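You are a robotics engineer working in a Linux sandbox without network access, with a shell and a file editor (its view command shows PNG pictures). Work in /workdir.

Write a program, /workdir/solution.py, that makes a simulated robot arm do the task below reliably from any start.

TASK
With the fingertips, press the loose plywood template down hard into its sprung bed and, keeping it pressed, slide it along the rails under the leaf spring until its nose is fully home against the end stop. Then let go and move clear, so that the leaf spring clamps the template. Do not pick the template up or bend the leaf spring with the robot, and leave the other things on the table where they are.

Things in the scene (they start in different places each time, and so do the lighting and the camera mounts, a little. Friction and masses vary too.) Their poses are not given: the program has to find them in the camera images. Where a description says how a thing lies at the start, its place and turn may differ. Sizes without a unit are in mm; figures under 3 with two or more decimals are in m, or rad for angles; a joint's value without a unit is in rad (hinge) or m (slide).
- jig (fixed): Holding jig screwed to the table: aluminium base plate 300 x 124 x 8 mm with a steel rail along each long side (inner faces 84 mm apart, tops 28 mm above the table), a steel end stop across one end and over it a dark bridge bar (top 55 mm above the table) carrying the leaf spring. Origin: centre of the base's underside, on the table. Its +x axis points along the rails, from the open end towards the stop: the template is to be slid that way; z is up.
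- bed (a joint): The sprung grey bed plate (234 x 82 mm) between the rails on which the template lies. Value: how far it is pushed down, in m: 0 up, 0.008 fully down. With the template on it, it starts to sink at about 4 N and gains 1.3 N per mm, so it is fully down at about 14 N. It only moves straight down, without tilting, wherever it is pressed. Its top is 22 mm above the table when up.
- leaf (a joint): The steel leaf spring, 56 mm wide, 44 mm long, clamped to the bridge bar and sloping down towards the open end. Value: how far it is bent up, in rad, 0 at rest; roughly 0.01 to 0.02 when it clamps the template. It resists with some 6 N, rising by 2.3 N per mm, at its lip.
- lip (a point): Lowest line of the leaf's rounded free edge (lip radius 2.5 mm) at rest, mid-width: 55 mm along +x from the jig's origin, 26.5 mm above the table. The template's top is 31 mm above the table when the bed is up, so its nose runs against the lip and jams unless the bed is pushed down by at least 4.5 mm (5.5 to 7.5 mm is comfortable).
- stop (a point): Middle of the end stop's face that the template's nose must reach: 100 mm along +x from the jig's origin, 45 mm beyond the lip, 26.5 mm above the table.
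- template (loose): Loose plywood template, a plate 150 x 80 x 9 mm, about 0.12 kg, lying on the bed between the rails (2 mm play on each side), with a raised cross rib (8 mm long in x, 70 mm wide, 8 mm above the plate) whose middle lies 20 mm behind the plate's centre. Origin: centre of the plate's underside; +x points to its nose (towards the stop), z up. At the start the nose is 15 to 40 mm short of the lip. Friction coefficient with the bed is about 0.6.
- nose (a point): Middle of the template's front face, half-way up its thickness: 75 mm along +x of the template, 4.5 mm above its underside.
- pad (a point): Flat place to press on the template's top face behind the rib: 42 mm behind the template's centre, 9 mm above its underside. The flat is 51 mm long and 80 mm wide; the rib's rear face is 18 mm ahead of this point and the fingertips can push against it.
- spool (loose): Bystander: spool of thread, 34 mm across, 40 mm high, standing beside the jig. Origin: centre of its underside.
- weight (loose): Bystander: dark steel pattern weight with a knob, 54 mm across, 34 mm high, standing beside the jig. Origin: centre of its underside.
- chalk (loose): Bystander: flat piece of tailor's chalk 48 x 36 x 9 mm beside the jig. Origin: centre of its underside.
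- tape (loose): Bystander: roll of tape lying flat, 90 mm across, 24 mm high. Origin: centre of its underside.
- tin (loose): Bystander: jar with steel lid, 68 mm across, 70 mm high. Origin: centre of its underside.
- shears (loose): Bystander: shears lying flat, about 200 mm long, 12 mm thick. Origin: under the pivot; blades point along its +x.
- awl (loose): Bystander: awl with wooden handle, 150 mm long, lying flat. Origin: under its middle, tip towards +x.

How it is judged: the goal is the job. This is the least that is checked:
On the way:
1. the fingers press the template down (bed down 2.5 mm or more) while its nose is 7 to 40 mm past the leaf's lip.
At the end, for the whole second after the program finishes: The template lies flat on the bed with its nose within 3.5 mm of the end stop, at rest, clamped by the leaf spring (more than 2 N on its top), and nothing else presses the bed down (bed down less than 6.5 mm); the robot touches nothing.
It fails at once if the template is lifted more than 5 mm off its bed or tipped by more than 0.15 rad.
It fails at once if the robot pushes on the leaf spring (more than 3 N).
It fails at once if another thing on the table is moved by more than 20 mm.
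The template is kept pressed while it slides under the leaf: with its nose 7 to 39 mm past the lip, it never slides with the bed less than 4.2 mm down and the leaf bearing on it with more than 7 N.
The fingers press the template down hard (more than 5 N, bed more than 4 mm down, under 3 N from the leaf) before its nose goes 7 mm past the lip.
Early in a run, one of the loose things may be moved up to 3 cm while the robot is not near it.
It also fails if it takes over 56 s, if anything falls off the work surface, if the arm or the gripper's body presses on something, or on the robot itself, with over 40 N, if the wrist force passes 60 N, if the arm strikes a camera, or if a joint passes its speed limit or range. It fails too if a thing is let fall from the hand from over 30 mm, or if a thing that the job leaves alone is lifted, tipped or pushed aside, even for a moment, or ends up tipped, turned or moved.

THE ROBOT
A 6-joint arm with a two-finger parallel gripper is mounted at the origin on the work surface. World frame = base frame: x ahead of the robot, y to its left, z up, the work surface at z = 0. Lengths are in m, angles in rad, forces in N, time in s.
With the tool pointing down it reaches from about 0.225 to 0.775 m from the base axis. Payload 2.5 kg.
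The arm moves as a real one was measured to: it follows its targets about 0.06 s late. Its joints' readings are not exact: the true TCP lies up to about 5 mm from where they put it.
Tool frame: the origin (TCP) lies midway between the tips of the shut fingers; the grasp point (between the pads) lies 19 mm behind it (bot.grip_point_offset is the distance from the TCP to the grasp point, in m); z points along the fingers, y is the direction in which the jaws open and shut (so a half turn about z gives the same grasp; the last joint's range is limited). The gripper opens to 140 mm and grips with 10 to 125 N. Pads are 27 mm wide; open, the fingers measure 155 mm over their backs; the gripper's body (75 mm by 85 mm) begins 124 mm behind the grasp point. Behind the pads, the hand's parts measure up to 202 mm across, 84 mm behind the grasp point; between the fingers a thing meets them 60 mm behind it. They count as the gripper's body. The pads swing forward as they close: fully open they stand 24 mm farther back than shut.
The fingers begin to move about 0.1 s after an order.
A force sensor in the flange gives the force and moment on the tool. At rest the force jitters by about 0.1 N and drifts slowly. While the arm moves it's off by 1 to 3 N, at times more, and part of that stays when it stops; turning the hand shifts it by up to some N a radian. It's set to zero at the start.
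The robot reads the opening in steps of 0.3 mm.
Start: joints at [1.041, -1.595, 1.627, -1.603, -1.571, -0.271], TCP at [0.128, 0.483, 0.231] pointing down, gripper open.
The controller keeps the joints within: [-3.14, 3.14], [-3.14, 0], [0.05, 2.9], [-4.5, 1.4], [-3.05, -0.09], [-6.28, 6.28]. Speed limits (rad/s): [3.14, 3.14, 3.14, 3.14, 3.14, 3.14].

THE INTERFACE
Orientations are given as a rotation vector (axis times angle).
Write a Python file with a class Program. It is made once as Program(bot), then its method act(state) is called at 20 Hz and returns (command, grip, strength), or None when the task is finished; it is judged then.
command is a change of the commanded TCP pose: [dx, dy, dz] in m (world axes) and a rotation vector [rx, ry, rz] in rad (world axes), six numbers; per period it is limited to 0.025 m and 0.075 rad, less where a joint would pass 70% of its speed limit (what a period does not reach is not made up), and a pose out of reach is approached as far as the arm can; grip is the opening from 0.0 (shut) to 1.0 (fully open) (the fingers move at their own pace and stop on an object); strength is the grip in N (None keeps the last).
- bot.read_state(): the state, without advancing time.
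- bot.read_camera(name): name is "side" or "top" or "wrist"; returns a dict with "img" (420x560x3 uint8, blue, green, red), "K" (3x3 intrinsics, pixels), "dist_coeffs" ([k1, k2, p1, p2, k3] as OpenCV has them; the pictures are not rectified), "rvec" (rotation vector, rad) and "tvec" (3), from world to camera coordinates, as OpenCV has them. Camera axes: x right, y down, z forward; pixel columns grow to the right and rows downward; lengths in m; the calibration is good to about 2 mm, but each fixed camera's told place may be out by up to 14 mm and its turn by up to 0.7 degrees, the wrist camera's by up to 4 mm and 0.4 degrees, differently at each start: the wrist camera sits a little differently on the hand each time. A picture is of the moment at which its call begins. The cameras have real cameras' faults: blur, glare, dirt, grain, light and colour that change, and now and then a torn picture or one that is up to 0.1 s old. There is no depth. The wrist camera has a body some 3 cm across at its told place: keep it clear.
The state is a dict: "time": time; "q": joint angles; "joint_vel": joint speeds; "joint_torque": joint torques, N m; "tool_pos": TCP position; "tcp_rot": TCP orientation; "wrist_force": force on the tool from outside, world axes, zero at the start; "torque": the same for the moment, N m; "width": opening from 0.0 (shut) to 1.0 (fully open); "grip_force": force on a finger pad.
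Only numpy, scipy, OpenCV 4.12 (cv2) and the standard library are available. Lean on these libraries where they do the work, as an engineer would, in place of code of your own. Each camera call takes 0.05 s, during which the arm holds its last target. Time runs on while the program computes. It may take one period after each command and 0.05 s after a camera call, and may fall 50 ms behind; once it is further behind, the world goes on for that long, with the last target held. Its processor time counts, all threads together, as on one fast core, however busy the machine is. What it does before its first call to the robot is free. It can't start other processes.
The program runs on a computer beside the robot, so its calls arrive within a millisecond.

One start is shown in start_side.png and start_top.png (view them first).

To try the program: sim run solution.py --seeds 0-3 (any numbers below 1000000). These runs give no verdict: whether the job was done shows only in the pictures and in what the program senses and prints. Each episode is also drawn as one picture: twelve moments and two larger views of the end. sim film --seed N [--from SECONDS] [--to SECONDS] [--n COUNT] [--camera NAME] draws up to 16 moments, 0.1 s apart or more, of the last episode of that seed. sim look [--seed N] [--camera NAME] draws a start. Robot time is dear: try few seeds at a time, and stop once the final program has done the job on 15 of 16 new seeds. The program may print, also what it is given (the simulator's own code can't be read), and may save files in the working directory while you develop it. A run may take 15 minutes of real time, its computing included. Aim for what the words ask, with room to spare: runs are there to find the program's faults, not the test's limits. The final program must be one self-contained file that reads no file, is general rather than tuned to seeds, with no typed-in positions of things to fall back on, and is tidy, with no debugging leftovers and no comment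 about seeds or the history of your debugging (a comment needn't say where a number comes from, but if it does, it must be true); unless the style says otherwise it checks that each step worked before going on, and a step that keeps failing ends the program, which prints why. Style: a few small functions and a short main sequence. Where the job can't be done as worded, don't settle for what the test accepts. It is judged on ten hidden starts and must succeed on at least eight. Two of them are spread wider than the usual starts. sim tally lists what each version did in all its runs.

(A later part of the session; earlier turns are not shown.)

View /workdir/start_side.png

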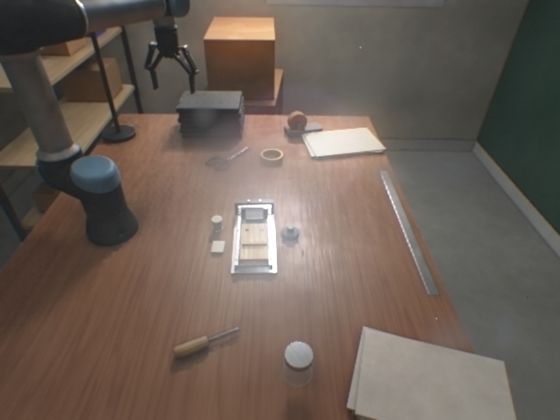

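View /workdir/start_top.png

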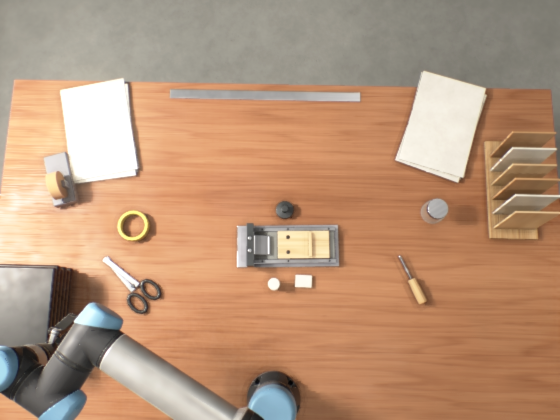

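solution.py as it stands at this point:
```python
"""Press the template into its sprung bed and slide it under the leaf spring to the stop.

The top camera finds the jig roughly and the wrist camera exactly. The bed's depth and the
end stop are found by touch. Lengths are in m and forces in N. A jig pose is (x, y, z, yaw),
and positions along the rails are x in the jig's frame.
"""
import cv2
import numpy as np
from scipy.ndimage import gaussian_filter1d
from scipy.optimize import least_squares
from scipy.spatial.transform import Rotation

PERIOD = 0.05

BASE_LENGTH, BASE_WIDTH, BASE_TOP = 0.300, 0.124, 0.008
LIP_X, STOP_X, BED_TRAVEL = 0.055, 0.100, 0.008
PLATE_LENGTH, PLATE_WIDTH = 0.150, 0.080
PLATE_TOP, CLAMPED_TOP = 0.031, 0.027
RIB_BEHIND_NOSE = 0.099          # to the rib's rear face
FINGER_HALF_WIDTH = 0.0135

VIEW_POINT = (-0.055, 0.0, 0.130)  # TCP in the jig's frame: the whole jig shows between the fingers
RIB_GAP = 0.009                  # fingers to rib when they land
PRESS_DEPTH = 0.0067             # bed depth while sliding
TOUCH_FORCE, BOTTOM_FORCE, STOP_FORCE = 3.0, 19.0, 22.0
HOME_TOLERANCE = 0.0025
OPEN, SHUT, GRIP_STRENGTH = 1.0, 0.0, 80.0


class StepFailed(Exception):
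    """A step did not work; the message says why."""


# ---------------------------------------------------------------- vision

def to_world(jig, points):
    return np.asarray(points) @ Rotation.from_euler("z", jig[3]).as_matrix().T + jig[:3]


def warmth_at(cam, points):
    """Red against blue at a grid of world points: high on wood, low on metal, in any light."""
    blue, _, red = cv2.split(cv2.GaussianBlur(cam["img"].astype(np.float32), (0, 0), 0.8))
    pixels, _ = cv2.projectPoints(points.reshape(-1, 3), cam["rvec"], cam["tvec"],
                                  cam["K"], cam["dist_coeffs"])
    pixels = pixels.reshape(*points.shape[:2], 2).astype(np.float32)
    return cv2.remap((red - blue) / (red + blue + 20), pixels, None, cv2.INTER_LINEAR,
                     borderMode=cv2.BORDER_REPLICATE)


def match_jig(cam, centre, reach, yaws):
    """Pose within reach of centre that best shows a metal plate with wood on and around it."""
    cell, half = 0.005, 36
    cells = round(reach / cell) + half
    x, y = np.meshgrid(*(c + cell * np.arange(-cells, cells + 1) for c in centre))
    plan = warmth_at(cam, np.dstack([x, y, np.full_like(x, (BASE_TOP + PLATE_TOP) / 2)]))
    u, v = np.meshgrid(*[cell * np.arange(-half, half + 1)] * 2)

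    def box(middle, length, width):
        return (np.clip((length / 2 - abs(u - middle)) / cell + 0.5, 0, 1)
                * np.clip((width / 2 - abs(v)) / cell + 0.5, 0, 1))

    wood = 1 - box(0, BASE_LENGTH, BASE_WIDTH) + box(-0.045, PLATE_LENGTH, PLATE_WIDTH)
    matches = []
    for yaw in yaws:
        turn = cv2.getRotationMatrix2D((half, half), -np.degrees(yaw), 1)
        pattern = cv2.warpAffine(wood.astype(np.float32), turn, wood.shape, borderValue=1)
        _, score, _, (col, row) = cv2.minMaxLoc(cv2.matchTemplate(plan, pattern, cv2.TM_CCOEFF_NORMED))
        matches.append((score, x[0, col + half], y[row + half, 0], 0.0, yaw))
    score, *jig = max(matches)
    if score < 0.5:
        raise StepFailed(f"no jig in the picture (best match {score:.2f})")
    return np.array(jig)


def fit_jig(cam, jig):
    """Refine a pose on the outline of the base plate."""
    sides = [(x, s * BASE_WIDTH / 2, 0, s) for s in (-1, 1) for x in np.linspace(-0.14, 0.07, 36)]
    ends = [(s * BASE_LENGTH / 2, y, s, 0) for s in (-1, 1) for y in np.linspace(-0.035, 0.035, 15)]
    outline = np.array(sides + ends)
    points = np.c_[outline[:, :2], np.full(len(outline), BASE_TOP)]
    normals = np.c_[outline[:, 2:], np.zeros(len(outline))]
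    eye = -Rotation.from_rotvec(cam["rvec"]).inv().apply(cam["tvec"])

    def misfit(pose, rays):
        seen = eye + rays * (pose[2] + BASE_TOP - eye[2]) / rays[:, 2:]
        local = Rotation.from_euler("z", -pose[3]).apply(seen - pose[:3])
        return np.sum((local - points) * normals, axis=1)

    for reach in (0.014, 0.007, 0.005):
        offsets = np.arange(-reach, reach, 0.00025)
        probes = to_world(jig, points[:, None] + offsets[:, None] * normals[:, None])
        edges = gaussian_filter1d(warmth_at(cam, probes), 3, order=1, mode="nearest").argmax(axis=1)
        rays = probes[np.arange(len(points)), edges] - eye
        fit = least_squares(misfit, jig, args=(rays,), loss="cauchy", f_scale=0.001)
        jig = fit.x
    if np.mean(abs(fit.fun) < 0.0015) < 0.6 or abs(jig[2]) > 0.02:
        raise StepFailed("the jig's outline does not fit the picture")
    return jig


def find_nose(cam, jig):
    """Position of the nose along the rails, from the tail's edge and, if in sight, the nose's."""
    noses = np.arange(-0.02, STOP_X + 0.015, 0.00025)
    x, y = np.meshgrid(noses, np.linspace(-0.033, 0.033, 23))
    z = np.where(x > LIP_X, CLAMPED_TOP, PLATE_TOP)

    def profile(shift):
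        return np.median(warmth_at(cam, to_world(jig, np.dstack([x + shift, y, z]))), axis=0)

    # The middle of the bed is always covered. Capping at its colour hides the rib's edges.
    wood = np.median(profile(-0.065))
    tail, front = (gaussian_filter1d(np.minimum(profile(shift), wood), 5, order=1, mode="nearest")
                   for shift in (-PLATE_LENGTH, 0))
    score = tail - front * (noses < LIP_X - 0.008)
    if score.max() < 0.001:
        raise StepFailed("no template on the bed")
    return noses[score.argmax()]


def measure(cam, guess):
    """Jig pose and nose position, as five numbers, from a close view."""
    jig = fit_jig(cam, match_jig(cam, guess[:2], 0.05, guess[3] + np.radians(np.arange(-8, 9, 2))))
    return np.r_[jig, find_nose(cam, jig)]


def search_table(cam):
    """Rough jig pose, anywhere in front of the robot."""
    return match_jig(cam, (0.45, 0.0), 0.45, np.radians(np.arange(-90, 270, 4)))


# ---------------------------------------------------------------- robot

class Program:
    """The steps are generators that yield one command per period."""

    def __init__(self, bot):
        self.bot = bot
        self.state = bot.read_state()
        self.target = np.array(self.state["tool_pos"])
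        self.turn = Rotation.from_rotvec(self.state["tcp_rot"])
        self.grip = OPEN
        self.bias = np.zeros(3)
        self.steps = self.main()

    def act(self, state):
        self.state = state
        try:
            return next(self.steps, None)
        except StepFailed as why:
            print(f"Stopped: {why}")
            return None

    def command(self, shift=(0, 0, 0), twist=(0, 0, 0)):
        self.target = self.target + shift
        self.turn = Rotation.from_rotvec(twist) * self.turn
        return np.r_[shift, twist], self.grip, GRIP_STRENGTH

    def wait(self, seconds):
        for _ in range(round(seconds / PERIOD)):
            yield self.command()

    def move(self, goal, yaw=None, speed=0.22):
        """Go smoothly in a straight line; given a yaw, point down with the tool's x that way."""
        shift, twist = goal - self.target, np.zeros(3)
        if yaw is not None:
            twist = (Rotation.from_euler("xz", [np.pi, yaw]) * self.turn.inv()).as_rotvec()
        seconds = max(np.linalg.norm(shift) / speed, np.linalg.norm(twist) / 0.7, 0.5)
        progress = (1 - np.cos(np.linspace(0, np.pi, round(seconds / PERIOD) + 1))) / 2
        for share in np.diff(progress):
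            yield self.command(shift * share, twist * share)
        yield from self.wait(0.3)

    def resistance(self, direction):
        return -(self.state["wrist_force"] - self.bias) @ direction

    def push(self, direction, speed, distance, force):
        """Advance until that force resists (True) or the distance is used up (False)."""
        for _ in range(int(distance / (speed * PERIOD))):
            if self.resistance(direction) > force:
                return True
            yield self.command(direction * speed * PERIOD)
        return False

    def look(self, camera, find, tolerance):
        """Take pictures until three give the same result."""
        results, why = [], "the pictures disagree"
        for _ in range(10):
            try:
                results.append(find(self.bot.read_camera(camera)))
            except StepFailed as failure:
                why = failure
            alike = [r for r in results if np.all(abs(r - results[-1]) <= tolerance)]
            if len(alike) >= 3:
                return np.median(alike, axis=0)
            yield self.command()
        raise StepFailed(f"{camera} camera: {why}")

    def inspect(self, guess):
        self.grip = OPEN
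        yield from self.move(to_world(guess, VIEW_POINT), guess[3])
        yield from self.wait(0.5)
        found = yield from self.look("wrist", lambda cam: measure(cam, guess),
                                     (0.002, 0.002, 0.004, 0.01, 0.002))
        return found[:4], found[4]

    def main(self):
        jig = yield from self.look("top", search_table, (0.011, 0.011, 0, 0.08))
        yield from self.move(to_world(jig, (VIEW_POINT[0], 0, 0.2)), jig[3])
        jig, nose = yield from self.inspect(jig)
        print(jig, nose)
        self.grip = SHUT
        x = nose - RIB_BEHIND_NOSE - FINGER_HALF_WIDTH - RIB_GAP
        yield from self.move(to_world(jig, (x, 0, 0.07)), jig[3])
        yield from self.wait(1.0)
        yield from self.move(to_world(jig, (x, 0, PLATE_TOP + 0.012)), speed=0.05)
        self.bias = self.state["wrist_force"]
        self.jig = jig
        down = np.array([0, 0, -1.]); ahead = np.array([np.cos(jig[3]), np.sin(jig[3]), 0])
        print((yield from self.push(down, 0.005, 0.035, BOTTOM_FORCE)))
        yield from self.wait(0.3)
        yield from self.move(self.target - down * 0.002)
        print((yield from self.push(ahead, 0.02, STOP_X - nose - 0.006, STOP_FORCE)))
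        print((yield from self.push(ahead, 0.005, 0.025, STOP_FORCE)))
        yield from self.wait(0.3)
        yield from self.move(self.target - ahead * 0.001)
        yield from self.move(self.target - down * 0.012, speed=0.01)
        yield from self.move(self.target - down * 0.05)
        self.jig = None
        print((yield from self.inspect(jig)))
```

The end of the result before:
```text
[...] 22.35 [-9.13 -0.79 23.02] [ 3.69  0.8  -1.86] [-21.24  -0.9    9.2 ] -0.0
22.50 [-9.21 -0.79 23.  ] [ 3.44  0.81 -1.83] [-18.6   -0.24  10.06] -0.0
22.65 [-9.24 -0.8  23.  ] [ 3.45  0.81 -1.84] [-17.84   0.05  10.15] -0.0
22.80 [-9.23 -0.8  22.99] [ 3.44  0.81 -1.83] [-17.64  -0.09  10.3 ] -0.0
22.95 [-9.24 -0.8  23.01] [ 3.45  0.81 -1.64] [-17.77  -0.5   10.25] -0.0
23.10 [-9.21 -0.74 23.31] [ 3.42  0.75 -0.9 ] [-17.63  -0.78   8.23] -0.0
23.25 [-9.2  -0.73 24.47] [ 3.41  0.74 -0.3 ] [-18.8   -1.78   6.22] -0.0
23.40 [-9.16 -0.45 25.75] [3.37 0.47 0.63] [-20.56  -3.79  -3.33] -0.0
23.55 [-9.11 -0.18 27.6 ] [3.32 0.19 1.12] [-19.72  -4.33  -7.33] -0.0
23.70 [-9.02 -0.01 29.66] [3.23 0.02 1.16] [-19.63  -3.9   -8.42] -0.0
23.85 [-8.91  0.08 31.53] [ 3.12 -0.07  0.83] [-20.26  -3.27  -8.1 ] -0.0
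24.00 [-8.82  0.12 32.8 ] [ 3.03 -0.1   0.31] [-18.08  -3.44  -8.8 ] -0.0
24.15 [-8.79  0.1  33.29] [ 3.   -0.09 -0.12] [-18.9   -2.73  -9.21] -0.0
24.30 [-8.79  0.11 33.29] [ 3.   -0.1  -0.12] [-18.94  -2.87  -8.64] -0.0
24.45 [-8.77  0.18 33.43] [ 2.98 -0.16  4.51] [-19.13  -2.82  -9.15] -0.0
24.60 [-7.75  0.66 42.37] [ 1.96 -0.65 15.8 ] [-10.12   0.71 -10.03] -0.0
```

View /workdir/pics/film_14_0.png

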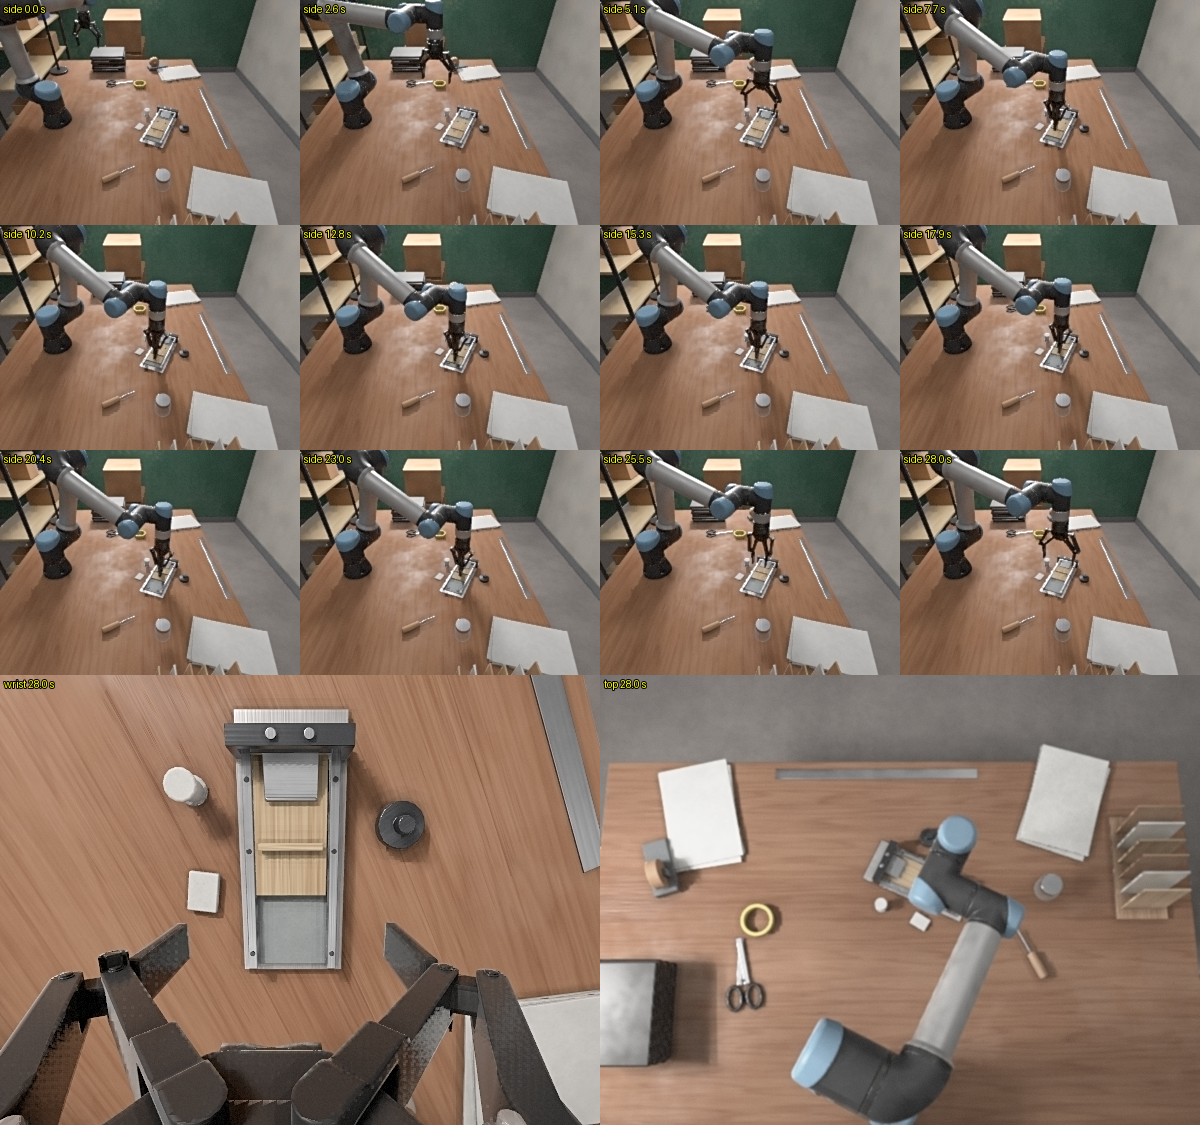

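```bash
cd /workdir; python3 - <<'E'
s=open('solution.py').read()
s=s.replace('''TOUCH_FORCE, BOTTOM_FORCE, STOP_FORCE = 3.0, 19.0, 22.0
HOME_TOLERANCE = 0.0025
''','''PRESSED_FORCE = 6.0              # least downward force that counts as pressing
BOTTOM_FORCE = 20.0              # more than the bed's spring can give
STOP_FORCE = 20.0                # more than friction on the bed can give
HOME_TOLERANCE = 0.003
ATTEMPTS = 2
UP = np.array([0.0, 0.0, 1.0])
''').replace('PRESS_DEPTH = 0.0067 ','PRESS_DEPTH = 0.0070 ').replace("# bed depth while sliding","# the arm's lag and give leave the bed a little higher")
s=s.replace('''VIEW_POINT = (-0.055, 0.0, 0.130)  # TCP in the jig's frame: the whole jig shows between the fingers
''','''FAR_VIEW = (-0.05, 0.0, 0.20)    # TCP in the jig's frame: the jig shows between the open fingers
NEAR_VIEW = (-0.05, 0.0, 0.13)
''')
s=s.replace("The middle of the bed is always covered. Capping at its colour hides the rib's edges.","The template always covers most of this stretch. Capping at its colour hides the rib's edges.")
i=s.index('def measure')
s=s[:i]+'''def search_table(cam):
    """Rough jig pose, anywhere in front of the robot."""
    return match_jig(cam, (0.45, 0.0), 0.45, np.radians(np.arange(-90, 270, 4)))


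def search_near(cam, guess):
    """Rough jig pose, close to a guess."""
    return match_jig(cam, guess[:2], 0.05, guess[3] + np.radians(np.arange(-8, 9, 2)))


def measure(cam, guess):
    """Exact jig pose and nose position, as five numbers."""
    jig = fit_jig(cam, search_near(cam, guess))
    return np.r_[jig, find_nose(cam, jig)]


# ---------------------------------------------------------------- robot

def along_rails(jig):
    return np.array([np.cos(jig[3]), np.sin(jig[3]), 0.0])


class Program:
    """The steps are generators that yield one command per period."""

    def __init__(self, bot):
        self.bot = bot
        self.state = bot.read_state()
        self.target = np.array(self.state["tool_pos"])
        self.turn = Rotation.from_rotvec(self.state["tcp_rot"])
        self.grip = OPEN
        self.bias = np.zeros(3)
        self.steps = self.main()

    def act(self, state):
        self.state = state
        try:
            return next(self.steps, None)
        except StepFailed as why:
            print(f"Gave up: {why}")
            return None

    def command(self, shift=(0, 0, 0), twist=(0, 0, 0)):
        self.target = self.target + shift
        self.turn = Rotation.from_rotvec(twist) * self.turn
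        return np.r_[shift, twist], self.grip, GRIP_STRENGTH

    def resistance(self, direction):
        """Force that opposes moving the tool in this direction."""
        return (self.bias - self.state["wrist_force"]) @ direction

    def wait(self, seconds):
        for _ in range(round(seconds / PERIOD)):
            yield self.command()

    def move(self, goal, yaw=None, speed=0.22):
        """Go smoothly in a straight line; given a yaw, point down with the tool's x that way."""
        shift, twist = goal - self.target, np.zeros(3)
        if yaw is not None:
            twist = (Rotation.from_euler("xz", [np.pi, yaw]) * self.turn.inv()).as_rotvec()
        seconds = max(np.linalg.norm(shift) / speed, np.linalg.norm(twist) / 0.7, 0.5)
        progress = (1 - np.cos(np.linspace(0, np.pi, round(seconds / PERIOD) + 1))) / 2
        for share in np.diff(progress):
            yield self.command(shift * share, twist * share)
        yield from self.wait(0.3)
        if np.linalg.norm(self.state["tool_pos"] - goal) > 0.005:
            raise StepFailed(f"the arm did not reach {np.round(goal, 3)}")

    def creep(self, direction, speed, distance, until):
        """Advance until the condition holds (True) or the distance is used up (False)."""
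        for _ in range(int(distance / (speed * PERIOD))):
            if until():
                return True
            yield self.command(direction * speed * PERIOD)
        return False

    def look(self, camera, find, tolerance):
        """Take pictures until three give the same result."""
        results, why = [], "the pictures disagree"
        for _ in range(12):
            try:
                results.append(find(self.bot.read_camera(camera)))
            except StepFailed as failure:
                why = failure
            alike = [r for r in results if np.all(abs(r - results[-1]) <= tolerance)]
            if len(alike) >= 3:
                return np.median(alike, axis=0)
            yield self.command()
        raise StepFailed(f"{camera} camera: {why}")

    def approach(self):
        """Find the jig and bring the wrist camera over it."""
        tolerance = (0.011, 0.011, 0.001, 0.08)
        guess = yield from self.look("top", search_table, tolerance)
        yield from self.move(to_world(guess, FAR_VIEW), guess[3])
        return (yield from self.look("wrist", lambda cam: search_near(cam, guess), tolerance))

    def inspect(self, guess):
        """Measure the jig's pose and the nose's position from close above."""
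        self.grip = OPEN
        yield from self.move(to_world(guess, NEAR_VIEW), guess[3])
        yield from self.wait(0.5)
        found = yield from self.look("wrist", lambda cam: measure(cam, guess),
                                     (0.002, 0.002, 0.004, 0.01, 0.002))
        return found[:4], found[4]

    def press(self, jig, nose):
        """Land the shut fingers behind the rib, feel for the bed's bottom and ease off a little."""
        x = nose - RIB_BEHIND_NOSE - RIB_GAP - FINGER_HALF_WIDTH
        self.grip = SHUT
        yield from self.move(to_world(jig, (x, 0, 0.08)), jig[3])
        yield from self.wait(0.7)
        if self.state["width"] > 0.02:
            raise StepFailed("the fingers did not shut")
        yield from self.move(to_world(jig, (x, 0, PLATE_TOP + 0.012)), speed=0.05)
        self.bias = np.array(self.state["wrist_force"])
        yield from self.creep(-UP, 0.012, 0.02, lambda: self.resistance(-UP) > PRESSED_FORCE)
        if not (yield from self.creep(-UP, 0.004, 0.014, lambda: self.resistance(-UP) > BOTTOM_FORCE)):
            raise StepFailed("the bed's bottom was not felt")
        yield from self.wait(0.2)
        height = self.state["tool_pos"][2] + BED_TRAVEL - PRESS_DEPTH
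        yield from self.creep(UP, 0.003, 0.004, lambda: self.state["tool_pos"][2] > height)
        yield from self.wait(0.2)
        if self.resistance(-UP) < PRESSED_FORCE:
            raise StepFailed("what the fingers press does not spring back like the bed")

    def slide(self, jig, nose):
        """Slide to the stop at constant depth. There the fingers slip on to the rib and push home."""
        ahead = along_rails(jig)

        def blocked():
            return self.resistance(ahead) > STOP_FORCE

        def hindered():
            return blocked() or self.resistance(-UP) < PRESSED_FORCE

        if (yield from self.creep(ahead, 0.02, STOP_X - nose - 0.004, hindered)):
            raise StepFailed("the template jammed" if blocked() else "the press was lost while sliding")
        if not (yield from self.creep(ahead, 0.007, 2 * RIB_GAP + 0.012, blocked)):
            raise StepFailed("the end stop was not felt")

    def release(self, jig):
        """Take the push off first, so that the rising fingers cannot drag the rib up."""
        ahead = along_rails(jig)
        yield from self.creep(-ahead, 0.004, 0.006, lambda: self.resistance(ahead) < 2.0)
        yield from self.move(self.target + 0.005 * UP, speed=0.008)
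        yield from self.move(self.target + 0.04 * UP - 0.008 * ahead, speed=0.06)

    def main(self):
        jig = yield from self.approach()
        jig, nose = yield from self.inspect(jig)
        for _ in range(ATTEMPTS):
            try:
                yield from self.press(jig, nose)
                yield from self.slide(jig, nose)
            except StepFailed as why:
                print(f"Attempt failed: {why}")
            yield from self.release(jig)
            jig, nose = yield from self.inspect(jig)
            gap = STOP_X - nose
            if gap < HOME_TOLERANCE:
                print(f"Done: the camera puts the nose {gap * 1000:.1f} mm from the stop")
                return
        raise StepFailed(f"the nose is still {gap * 1000:.1f} mm short of the stop")
'''
open('solution.py','w').write(s)
E
mkdir -p looks; for s in $(seq 100 139); do f=$(sim look --seed $s --camera top | awk '{print $2}'); cp $f looks/$s.png; done
cat > t.py <<'E'
import solution as S, pickle,glob,cv2,numpy as np
c=dict(pickle.load(open(sorted(glob.glob('data/g_*'))[0],'rb'))['top'])
orig=cv2.matchTemplate;rec=[]
def mt(*a):
    r=orig(*a);rec.append(r);return r
cv2.matchTemplate=mt
for f in sorted(glob.glob('looks/*')):
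    c['img']=cv2.imread(f);rec.clear();j=S.search_table(c);A=np.array(rec);k,r,q=np.unravel_index(A.argmax(),A.shape)
    M=A.max(0);M[max(r-25,0):r+25,max(q-25,0):q+25]=0;r2,q2=np.unravel_index(M.argmax(),M.shape)
    print(f,j[:2].round(3),round(np.degrees(j[3])),'%.2f flip %.2f other %.2f at %.2f %.2f'%(A.max(),A[(k+45)%90].max(),M.max(),q2*.005,r2*.005-.45))
E
python3 t.py
```

```bash
cd /workdir; cat solution.py wrap.txt > dbg.py; sim run dbg.py --seeds 4-6 | tee o.txt; cat > c.py <<'E'
import pickle,sys,numpy as np
from solution import *
np.set_printoptions(precision=2,suppress=True,linewidth=150)
d=pickle.load(open(sys.argv[1],'rb'));L=d['log']
j=search_table(d['cams'][0][1]);m=measure(d['cams'][-1][1],j);R=Rotation.from_euler('z',-m[3])
P=R.apply(L[:,1:4]-m[:3])*1e3;T=R.apply(L[:,7:10]-m[:3])*1e3;F=R.apply(L[:,4:7])
k=F[:,0].argmin();print('bottom',P[:,2].min())
for i in list(range(0,k,12))+list(range(k,len(L),2)):
    if P[i,2]<45: print('%.2f'%L[i,0],P[i],F[i])
E
for f in $(grep -o '/workdir/data/r_.*pkl' o.txt); do python3 c.py $f; done
```

```text
looks/100.png [0.465 0.145] 70 0.83 flip 0.67 other 0.54 at 0.05 -0.02
looks/101.png [ 0.595 -0.13 ] 94 0.81 flip 0.65 other 0.65 at 0.58 0.05
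looks/102.png [ 0.43  -0.075] 82 0.84 flip 0.65 other 0.63 at 0.46 0.11
looks/103.png [0.545 0.1  ] 110 0.80 flip 0.61 other 0.56 at 0.42 0.18
looks/104.png [ 0.55  -0.005] 70 0.83 flip 0.61 other 0.61 at 0.60 0.17
looks/105.png [ 0.57  -0.015] 90 0.83 flip 0.66 other 0.67 at 0.58 0.16
looks/106.png [0.625 0.01 ] 90 0.80 flip 0.64 other 0.55 at 0.63 0.18
looks/107.png [0.515 0.01 ] 102 0.83 flip 0.67 other 0.67 at 0.48 0.18
looks/108.png [ 0.585 -0.09 ] 82 0.82 flip 0.67 other 0.67 at 0.60 0.09
looks/109.png [0.625 0.   ] 82 0.85 flip 0.65 other 0.65 at 0.65 0.18
looks/110.png [0.52 0.09] 90 0.83 flip 0.62 other 0.63 at 0.53 0.25
looks/111.png [ 0.57 -0.06] 102 0.84 flip 0.65 other 0.65 at 0.54 0.12
looks/112.png [0.48 0.16] 66 0.81 flip 0.59 other 0.58 at 0.60 0.22
looks/113.png [ 0.51 -0.04] 98 0.83 flip 0.67 other 0.67 at 0.48 0.13
looks/114.png [0.455 0.025] 102 0.84 flip 0.63 other 0.62 at 0.42 0.21
looks/115.png [ 0.595 -0.065] 110 0.79 flip 0.62 other 0.63 at 0.55 0.10
looks/116.png [0.56 0.07] 114 0.80 flip 0.57 other 0.61 at 0.59 0.20
looks/117.png [0.635 0.   ] 86 0.84 flip 0.66 other 0.66 at 0.66 0.17
looks/118.png [ 0.59 -0.05] 78 0.83 flip 0.66 other 0.66 at 0.62 0.13
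looks/119.png [ 0.61  -0.045] 74 0.83 flip 0.65 other 0.65 at 0.66 0.13
looks/120.png [ 0.495 -0.125] 102 0.79 flip 0.59 other 0.60 at 0.47 0.05
looks/121.png [0.525 0.065] 98 0.81 flip 0.60 other 0.60 at 0.51 0.25
looks/122.png [0.645 0.08 ] 78 0.81 flip 0.61 other 0.59 at 0.68 0.25
looks/123.png [ 0.58 -0.11] 74 0.79 flip 0.54 other 0.54 at 0.62 0.06
looks/124.png [0.595 0.125] 106 0.84 flip 0.62 other 0.57 at 0.66 0.25
looks/125.png [ 0.695 -0.07 ] 78 0.80 flip 0.52 other 0.64 at 0.64 0.07
looks/126.png [0.585 0.035] 118 0.81 flip 0.61 other 0.61 at 0.52 0.18
looks/127.png [ 0.58 -0.01] 110 0.82 flip 0.59 other 0.63 at 0.62 0.12
looks/128.png [0.48 0.12] 86 0.81 flip 0.63 other 0.55 at 0.07 -0.03
looks/129.png [ 0.62  -0.095] 114 0.85 flip 0.66 other 0.66 at 0.56 0.07
looks/130.png [ 0.58 -0.14] 86 0.83 flip 0.65 other 0.61 at 0.60 0.04
looks/131.png [0.62 0.1 ] 74 0.82 flip 0.58 other 0.56 at 0.68 0.26
looks/132.png [0.485 0.045] 114 0.85 flip 0.66 other 0.66 at 0.42 0.21
looks/133.png [ 0.5  -0.06] 94 0.82 flip 0.66 other 0.66 at 0.48 0.12
looks/134.png [ 0.51  -0.095] 106 0.82 flip 0.66 other 0.66 at 0.47 0.08
looks/135.png [0.56 0.02] 118 0.83 flip 0.63 other 0.63 at 0.48 0.17
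looks/136.png [ 0.6   -0.115] 86 0.82 flip 0.65 other 0.64 at 0.62 0.07
looks/137.png [ 0.525 -0.025] 98 0.83 flip 0.62 other 0.61 at 0.50 0.14
looks/138.png [0.51  0.135] 114 0.82 flip 0.64 other 0.58 at 0.45 0.30
looks/139.png [0.46  0.115] 74 0.83 flip 0.61 other 0.53 at 0.05 -0.02
```

```text
seed 4: ran (23.41 s, 0.06 s of it while the program computed)
  peaks (forces smoothed over 0.04 s; joint_speed as a share of its limit): {'wrist_N': 27.49, 'joint_speed': 0.24}
  printed:
    Done: the camera puts the nose 0.2 mm from the stop
    /workdir/data/r_1799220268386.pkl
seed 5: ran (23.3 s, 0.05 s of it while the program computed)
  peaks (forces smoothed over 0.04 s; joint_speed as a share of its limit): {'wrist_N': 25.56, 'joint_speed': 0.26}
  printed:
    Done: the camera puts the nose 0.2 mm from the stop
    /workdir/data/r_1799220268843.pkl
seed 6: ran (24.66 s, 0.06 s of it while the program computed)
  peaks (forces smoothed over 0.04 s; joint_speed as a share of its limit): {'wrist_N': 22.22, 'joint_speed': 0.29}
  printed:
    Done: the camera puts the nose -0.5 mm from the stop
    /workdir/data/r_1799220269622.pkl
seed 4 drawn, picture: /workdir/pics/film_17_4.png
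seed 5 drawn, picture: /workdir/pics/film_17_5.png
seed 6 drawn, picture: /workdir/pics/film_17_6.png
3 run
bottom 24.455763806358647
7.71 [-90.87   0.15  43.28] [ 1.05 -0.94  0.04]
8.31 [-90.84   0.03  39.82] [0.13 0.21 0.86]
8.91 [-90.85  -0.01  32.66] [-1.11  1.29  5.48]
9.51 [-90.82  -0.22  29.16] [-1.58  3.29 10.  ]
10.11 [-90.82  -0.32  26.96] [-1.4   3.59 11.47]
10.71 [-90.81  -0.43  24.77] [-1.59  5.06 14.76]
11.31 [-90.78  -0.67  24.71] [-0.97  3.97 14.54]
11.91 [-90.25  -0.72  25.67] [-4.49  2.05 13.65]
12.51 [-78.46  -1.05  25.81] [-4.71 -0.29 12.98]
13.11 [-66.43  -1.05  25.83] [-4.63  0.57 12.72]
13.71 [-54.43  -1.06  25.83] [-4.25  0.81 12.88]
14.31 [-42.41  -1.05  25.84] [-4.24  1.01 12.45]
14.91 [-30.38  -1.05  25.85] [-5.27  0.05 12.26]
15.51 [-23.49  -1.05  25.84] [-5.17  0.26 12.66]
16.11 [-20.34  -1.1   25.8 ] [-13.54   1.85  15.15]
16.71 [-16.77  -1.29  25.81] [-15.94   0.42  15.19]
17.31 [-12.56  -1.34  25.82] [-16.36   1.15  14.97]
17.61 [-11.44  -1.38  25.82] [-22.63   1.72  17.86]
17.71 [-11.59  -1.41  25.83] [-20.23   1.24  16.4 ]
17.81 [-11.67  -1.4   25.82] [-17.73   0.29  15.94]
17.91 [-11.75  -1.4   25.84] [-15.31   0.17  14.9 ]
18.01 [-11.82  -1.38  25.83] [-13.35  -0.82  13.72]
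18.11 [-11.9   -1.36  25.83] [-10.88  -1.39  13.2 ]
18.21 [-11.98  -1.36  25.84] [-9.34 -1.78 12.51]
18.31 [-12.06  -1.33  25.84] [-7.07 -2.34 11.72]
18.41 [-12.14  -1.33  25.9 ] [-5.42 -2.44 12.53]
18.51 [-12.21  -1.33  25.97] [-3.22 -2.81 12.48]
18.61 [-12.31  -1.31  26.01] [-1.46 -2.31 12.47]
18.71 [-12.33  -1.31  26.15] [-0.67 -2.6  12.09]
18.81 [-12.34  -1.27  26.62] [-0.86 -2.34 11.43]
18.91 [-12.33  -1.25  27.51] [-0.9  -2.74 11.06]
19.01 [-12.38  -1.06  28.46] [-0.6  -3.03  4.09]
19.11 [-12.5   -0.45  28.9 ] [-1.23 -0.88  0.73]
19.21 [-12.53  -0.08  29.37] [-0.8   0.56  0.03]
19.31 [-12.52  -0.04  29.62] [-0.77  0.36 -0.18]
19.41 [-12.54   0.02  29.59] [-0.77  0.21  0.05]
19.51 [-12.55   0.02  29.58] [-0.82  0.47  0.16]
19.61 [-12.56   0.05  29.65] [-0.66  0.3  -0.1 ]
19.71 [-12.95   0.17  31.39] [-0.71  0.63 -0.42]
19.81 [-14.01   0.17  36.64] [ 0.15  1.68 -0.01]
19.91 [-15.56   0.11  44.53] [-0.84  0.3   0.03]
bottom 23.275840584247252
7.70 [-104.     0.    42.7] [0. 0. 0.]
8.30 [-104.01    0.     36.18] [ 0.33 -0.07  0.59]
8.90 [-104.01   -0.18   29.38] [-0.44  1.59  6.94]
9.50 [-104.02   -0.31   27.1 ] [-0.59  2.69 10.18]
10.10 [-104.02   -0.43   24.89] [ 0.36  2.95 12.53]
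10.70 [-104.02   -0.89   23.3 ] [-0.07  4.88 21.2 ]
11.30 [-104.02   -0.8    24.25] [ 0.56  1.06 12.94]
11.90 [-98.69  -1.02  24.63] [-4.26  0.13 12.3 ]
12.50 [-86.66  -1.04  24.65] [-3.56 -0.23 12.21]
13.10 [-74.64  -1.04  24.66] [-3.22  0.46 11.82]
13.70 [-62.62  -1.03  24.66] [-3.63 -0.08 11.85]
14.30 [-50.6   -1.03  24.67] [-3.47 -0.68 11.84]
14.90 [-38.58  -1.03  24.67] [-3.94  0.11 12.75]
15.50 [-26.64  -1.01  24.67] [-3.98  0.38 12.56]
16.10 [-22.27  -1.01  24.67] [-3.81  0.32 13.14]
16.70 [-19.48  -1.05  24.63] [-14.17   0.85  14.55]
17.30 [-15.26  -1.17  24.64] [-12.97   0.02  14.  ]
17.65 [-13.86  -1.22  24.66] [-20.61   2.06  15.02]
17.75 [-14.    -1.23  24.65] [-18.49   0.86  13.78]
17.85 [-14.09  -1.22  24.65] [-16.42   0.69  13.53]
17.95 [-14.17  -1.22  24.65] [-13.96  -0.24  12.67]
18.05 [-14.25  -1.21  24.64] [-11.22  -0.8   12.23]
18.15 [-14.32  -1.2   24.65] [-9.67 -0.82 11.3 ]
18.25 [-14.4   -1.19  24.64] [-7.3  -1.36 10.45]
18.35 [-14.49  -1.19  24.68] [-4.61 -1.43 11.38]
18.45 [-14.56  -1.18  24.72] [-2.68 -1.15 11.47]
18.55 [-14.62  -1.17  24.77] [-0.71 -1.51 11.38]
18.65 [-14.63  -1.14  25.03] [-1.28 -1.3  11.39]
18.75 [-14.63  -1.12  25.73] [-1.18 -1.96 10.02]
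18.85 [-14.63  -1.1   26.77] [-0.91 -2.36  9.26]
18.95 [-14.69  -0.71  27.51] [-0.71 -2.59  2.3 ]
19.05 [-14.74  -0.3   28.09] [-1.26 -0.7   0.1 ]
19.15 [-14.75  -0.09  28.48] [-1.13 -0.13 -0.54]
19.25 [-14.74  -0.06  28.56] [-0.98 -0.17 -0.3 ]
19.35 [-14.74  -0.06  28.56] [-0.81 -0.57 -0.14]
19.45 [-14.73  -0.06  28.56] [-0.68 -0.23  0.03]
19.55 [-14.81   0.11  29.05] [ 0.06 -0.44 -0.15]
19.65 [-15.43   0.2   32.59] [ 1.11 -0.22 -0.55]
19.75 [-16.74   0.15  39.34] [ 0.18 -0.93  0.14]
bottom 18.853696494429744
8.91 [-80.46  -0.02  41.69] [-0.78  0.04 -0.14]
9.51 [-80.46  -0.01  34.46] [-1.43 -0.48 -0.87]
10.11 [-80.45  -0.01  27.26] [0.96 0.78 3.4 ]
10.71 [-80.54  -0.31  23.54] [0.22 2.7  8.35]
11.31 [-80.57  -0.43  21.39] [ 0.64  2.33 10.55]
11.91 [-80.61  -0.56  19.24] [ 0.86  3.21 13.48]
12.51 [-80.77  -1.    18.95] [ 0.65  2.35 16.47]
13.11 [-80.77  -0.96  20.17] [-0.1  -0.21 11.31]
13.71 [-72.6   -0.95  20.26] [-4.64 -0.11 11.08]
14.31 [-60.58  -0.97  20.24] [-3.07  0.23 12.03]
14.91 [-48.56  -0.99  20.24] [-3.53 -0.02 11.83]
15.51 [-36.55  -1.    20.23] [-4.21 -0.46 11.74]
16.11 [-25.72  -1.02  20.22] [-3.95  0.1  11.89]
16.71 [-21.55  -1.02  20.21] [-4.66 -1.42 11.66]
17.31 [-18.58  -1.    20.27] [-11.03  -0.29   9.98]
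17.91 [-14.41  -0.98  20.27] [-11.56  -0.15  10.37]
18.51 [-10.22  -0.99  20.27] [-11.44  -0.03  10.97]
18.81 [-9.7  -0.98 20.32] [-21.72  -0.97   8.32]
18.91 [-9.86 -0.98 20.3 ] [-19.56  -0.8    8.92]
19.01 [-9.95 -0.97 20.29] [-17.27   0.03   9.52]
19.11 [-10.01  -0.97  20.29] [-15.59  -0.6   10.15]
19.21 [-10.08  -0.98  20.28] [-13.35  -0.29  10.35]
19.31 [-10.16  -0.98  20.27] [-11.2   -0.5   10.81]
19.41 [-10.25  -0.98  20.26] [-9.26 -0.33 11.89]
19.51 [-10.32  -0.98  20.26] [-7.31  0.02 11.89]
19.61 [-10.39  -0.98  20.24] [-5.88 -0.42 12.32]
19.71 [-10.47  -0.98  20.23] [-3.79 -0.25 12.34]
19.81 [-10.55  -0.97  20.17] [-2.13 -0.22 12.45]
19.91 [-10.6   -0.97  20.14] [-0.03 -0.71 12.44]
20.01 [-10.59  -0.94  20.35] [-0.4  -0.6  12.08]
20.11 [-10.59  -0.91  21.05] [ 0.12 -0.64 10.34]
20.21 [-10.58  -0.9   22.06] [-0.31 -1.23  9.86]
20.31 [-10.59  -0.74  22.86] [-2.07 -2.96  1.66]
20.41 [-10.65  -0.51  23.46] [-2.37 -2.53 -0.47]
20.51 [-10.69  -0.34  23.82] [-2.92 -1.86 -1.36]
20.61 [-10.71  -0.32  23.88] [-3.5  -1.98 -1.25]
20.71 [-10.71  -0.32  23.89] [-3.49 -2.36 -1.31]
20.81 [-10.72  -0.32  23.88] [-3.47 -2.46 -0.96]
20.91 [-10.75  -0.08  24.3 ] [-2.92 -0.22 -2.75]
21.01 [-11.09   0.14  27.69] [-1.52  0.41 -0.82]
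21.11 [-12.4    0.08  34.48] [-1.66 -0.87 -0.51]
21.21 [-14.12  -0.    43.1 ] [-0.31  0.36 -2.05]
```

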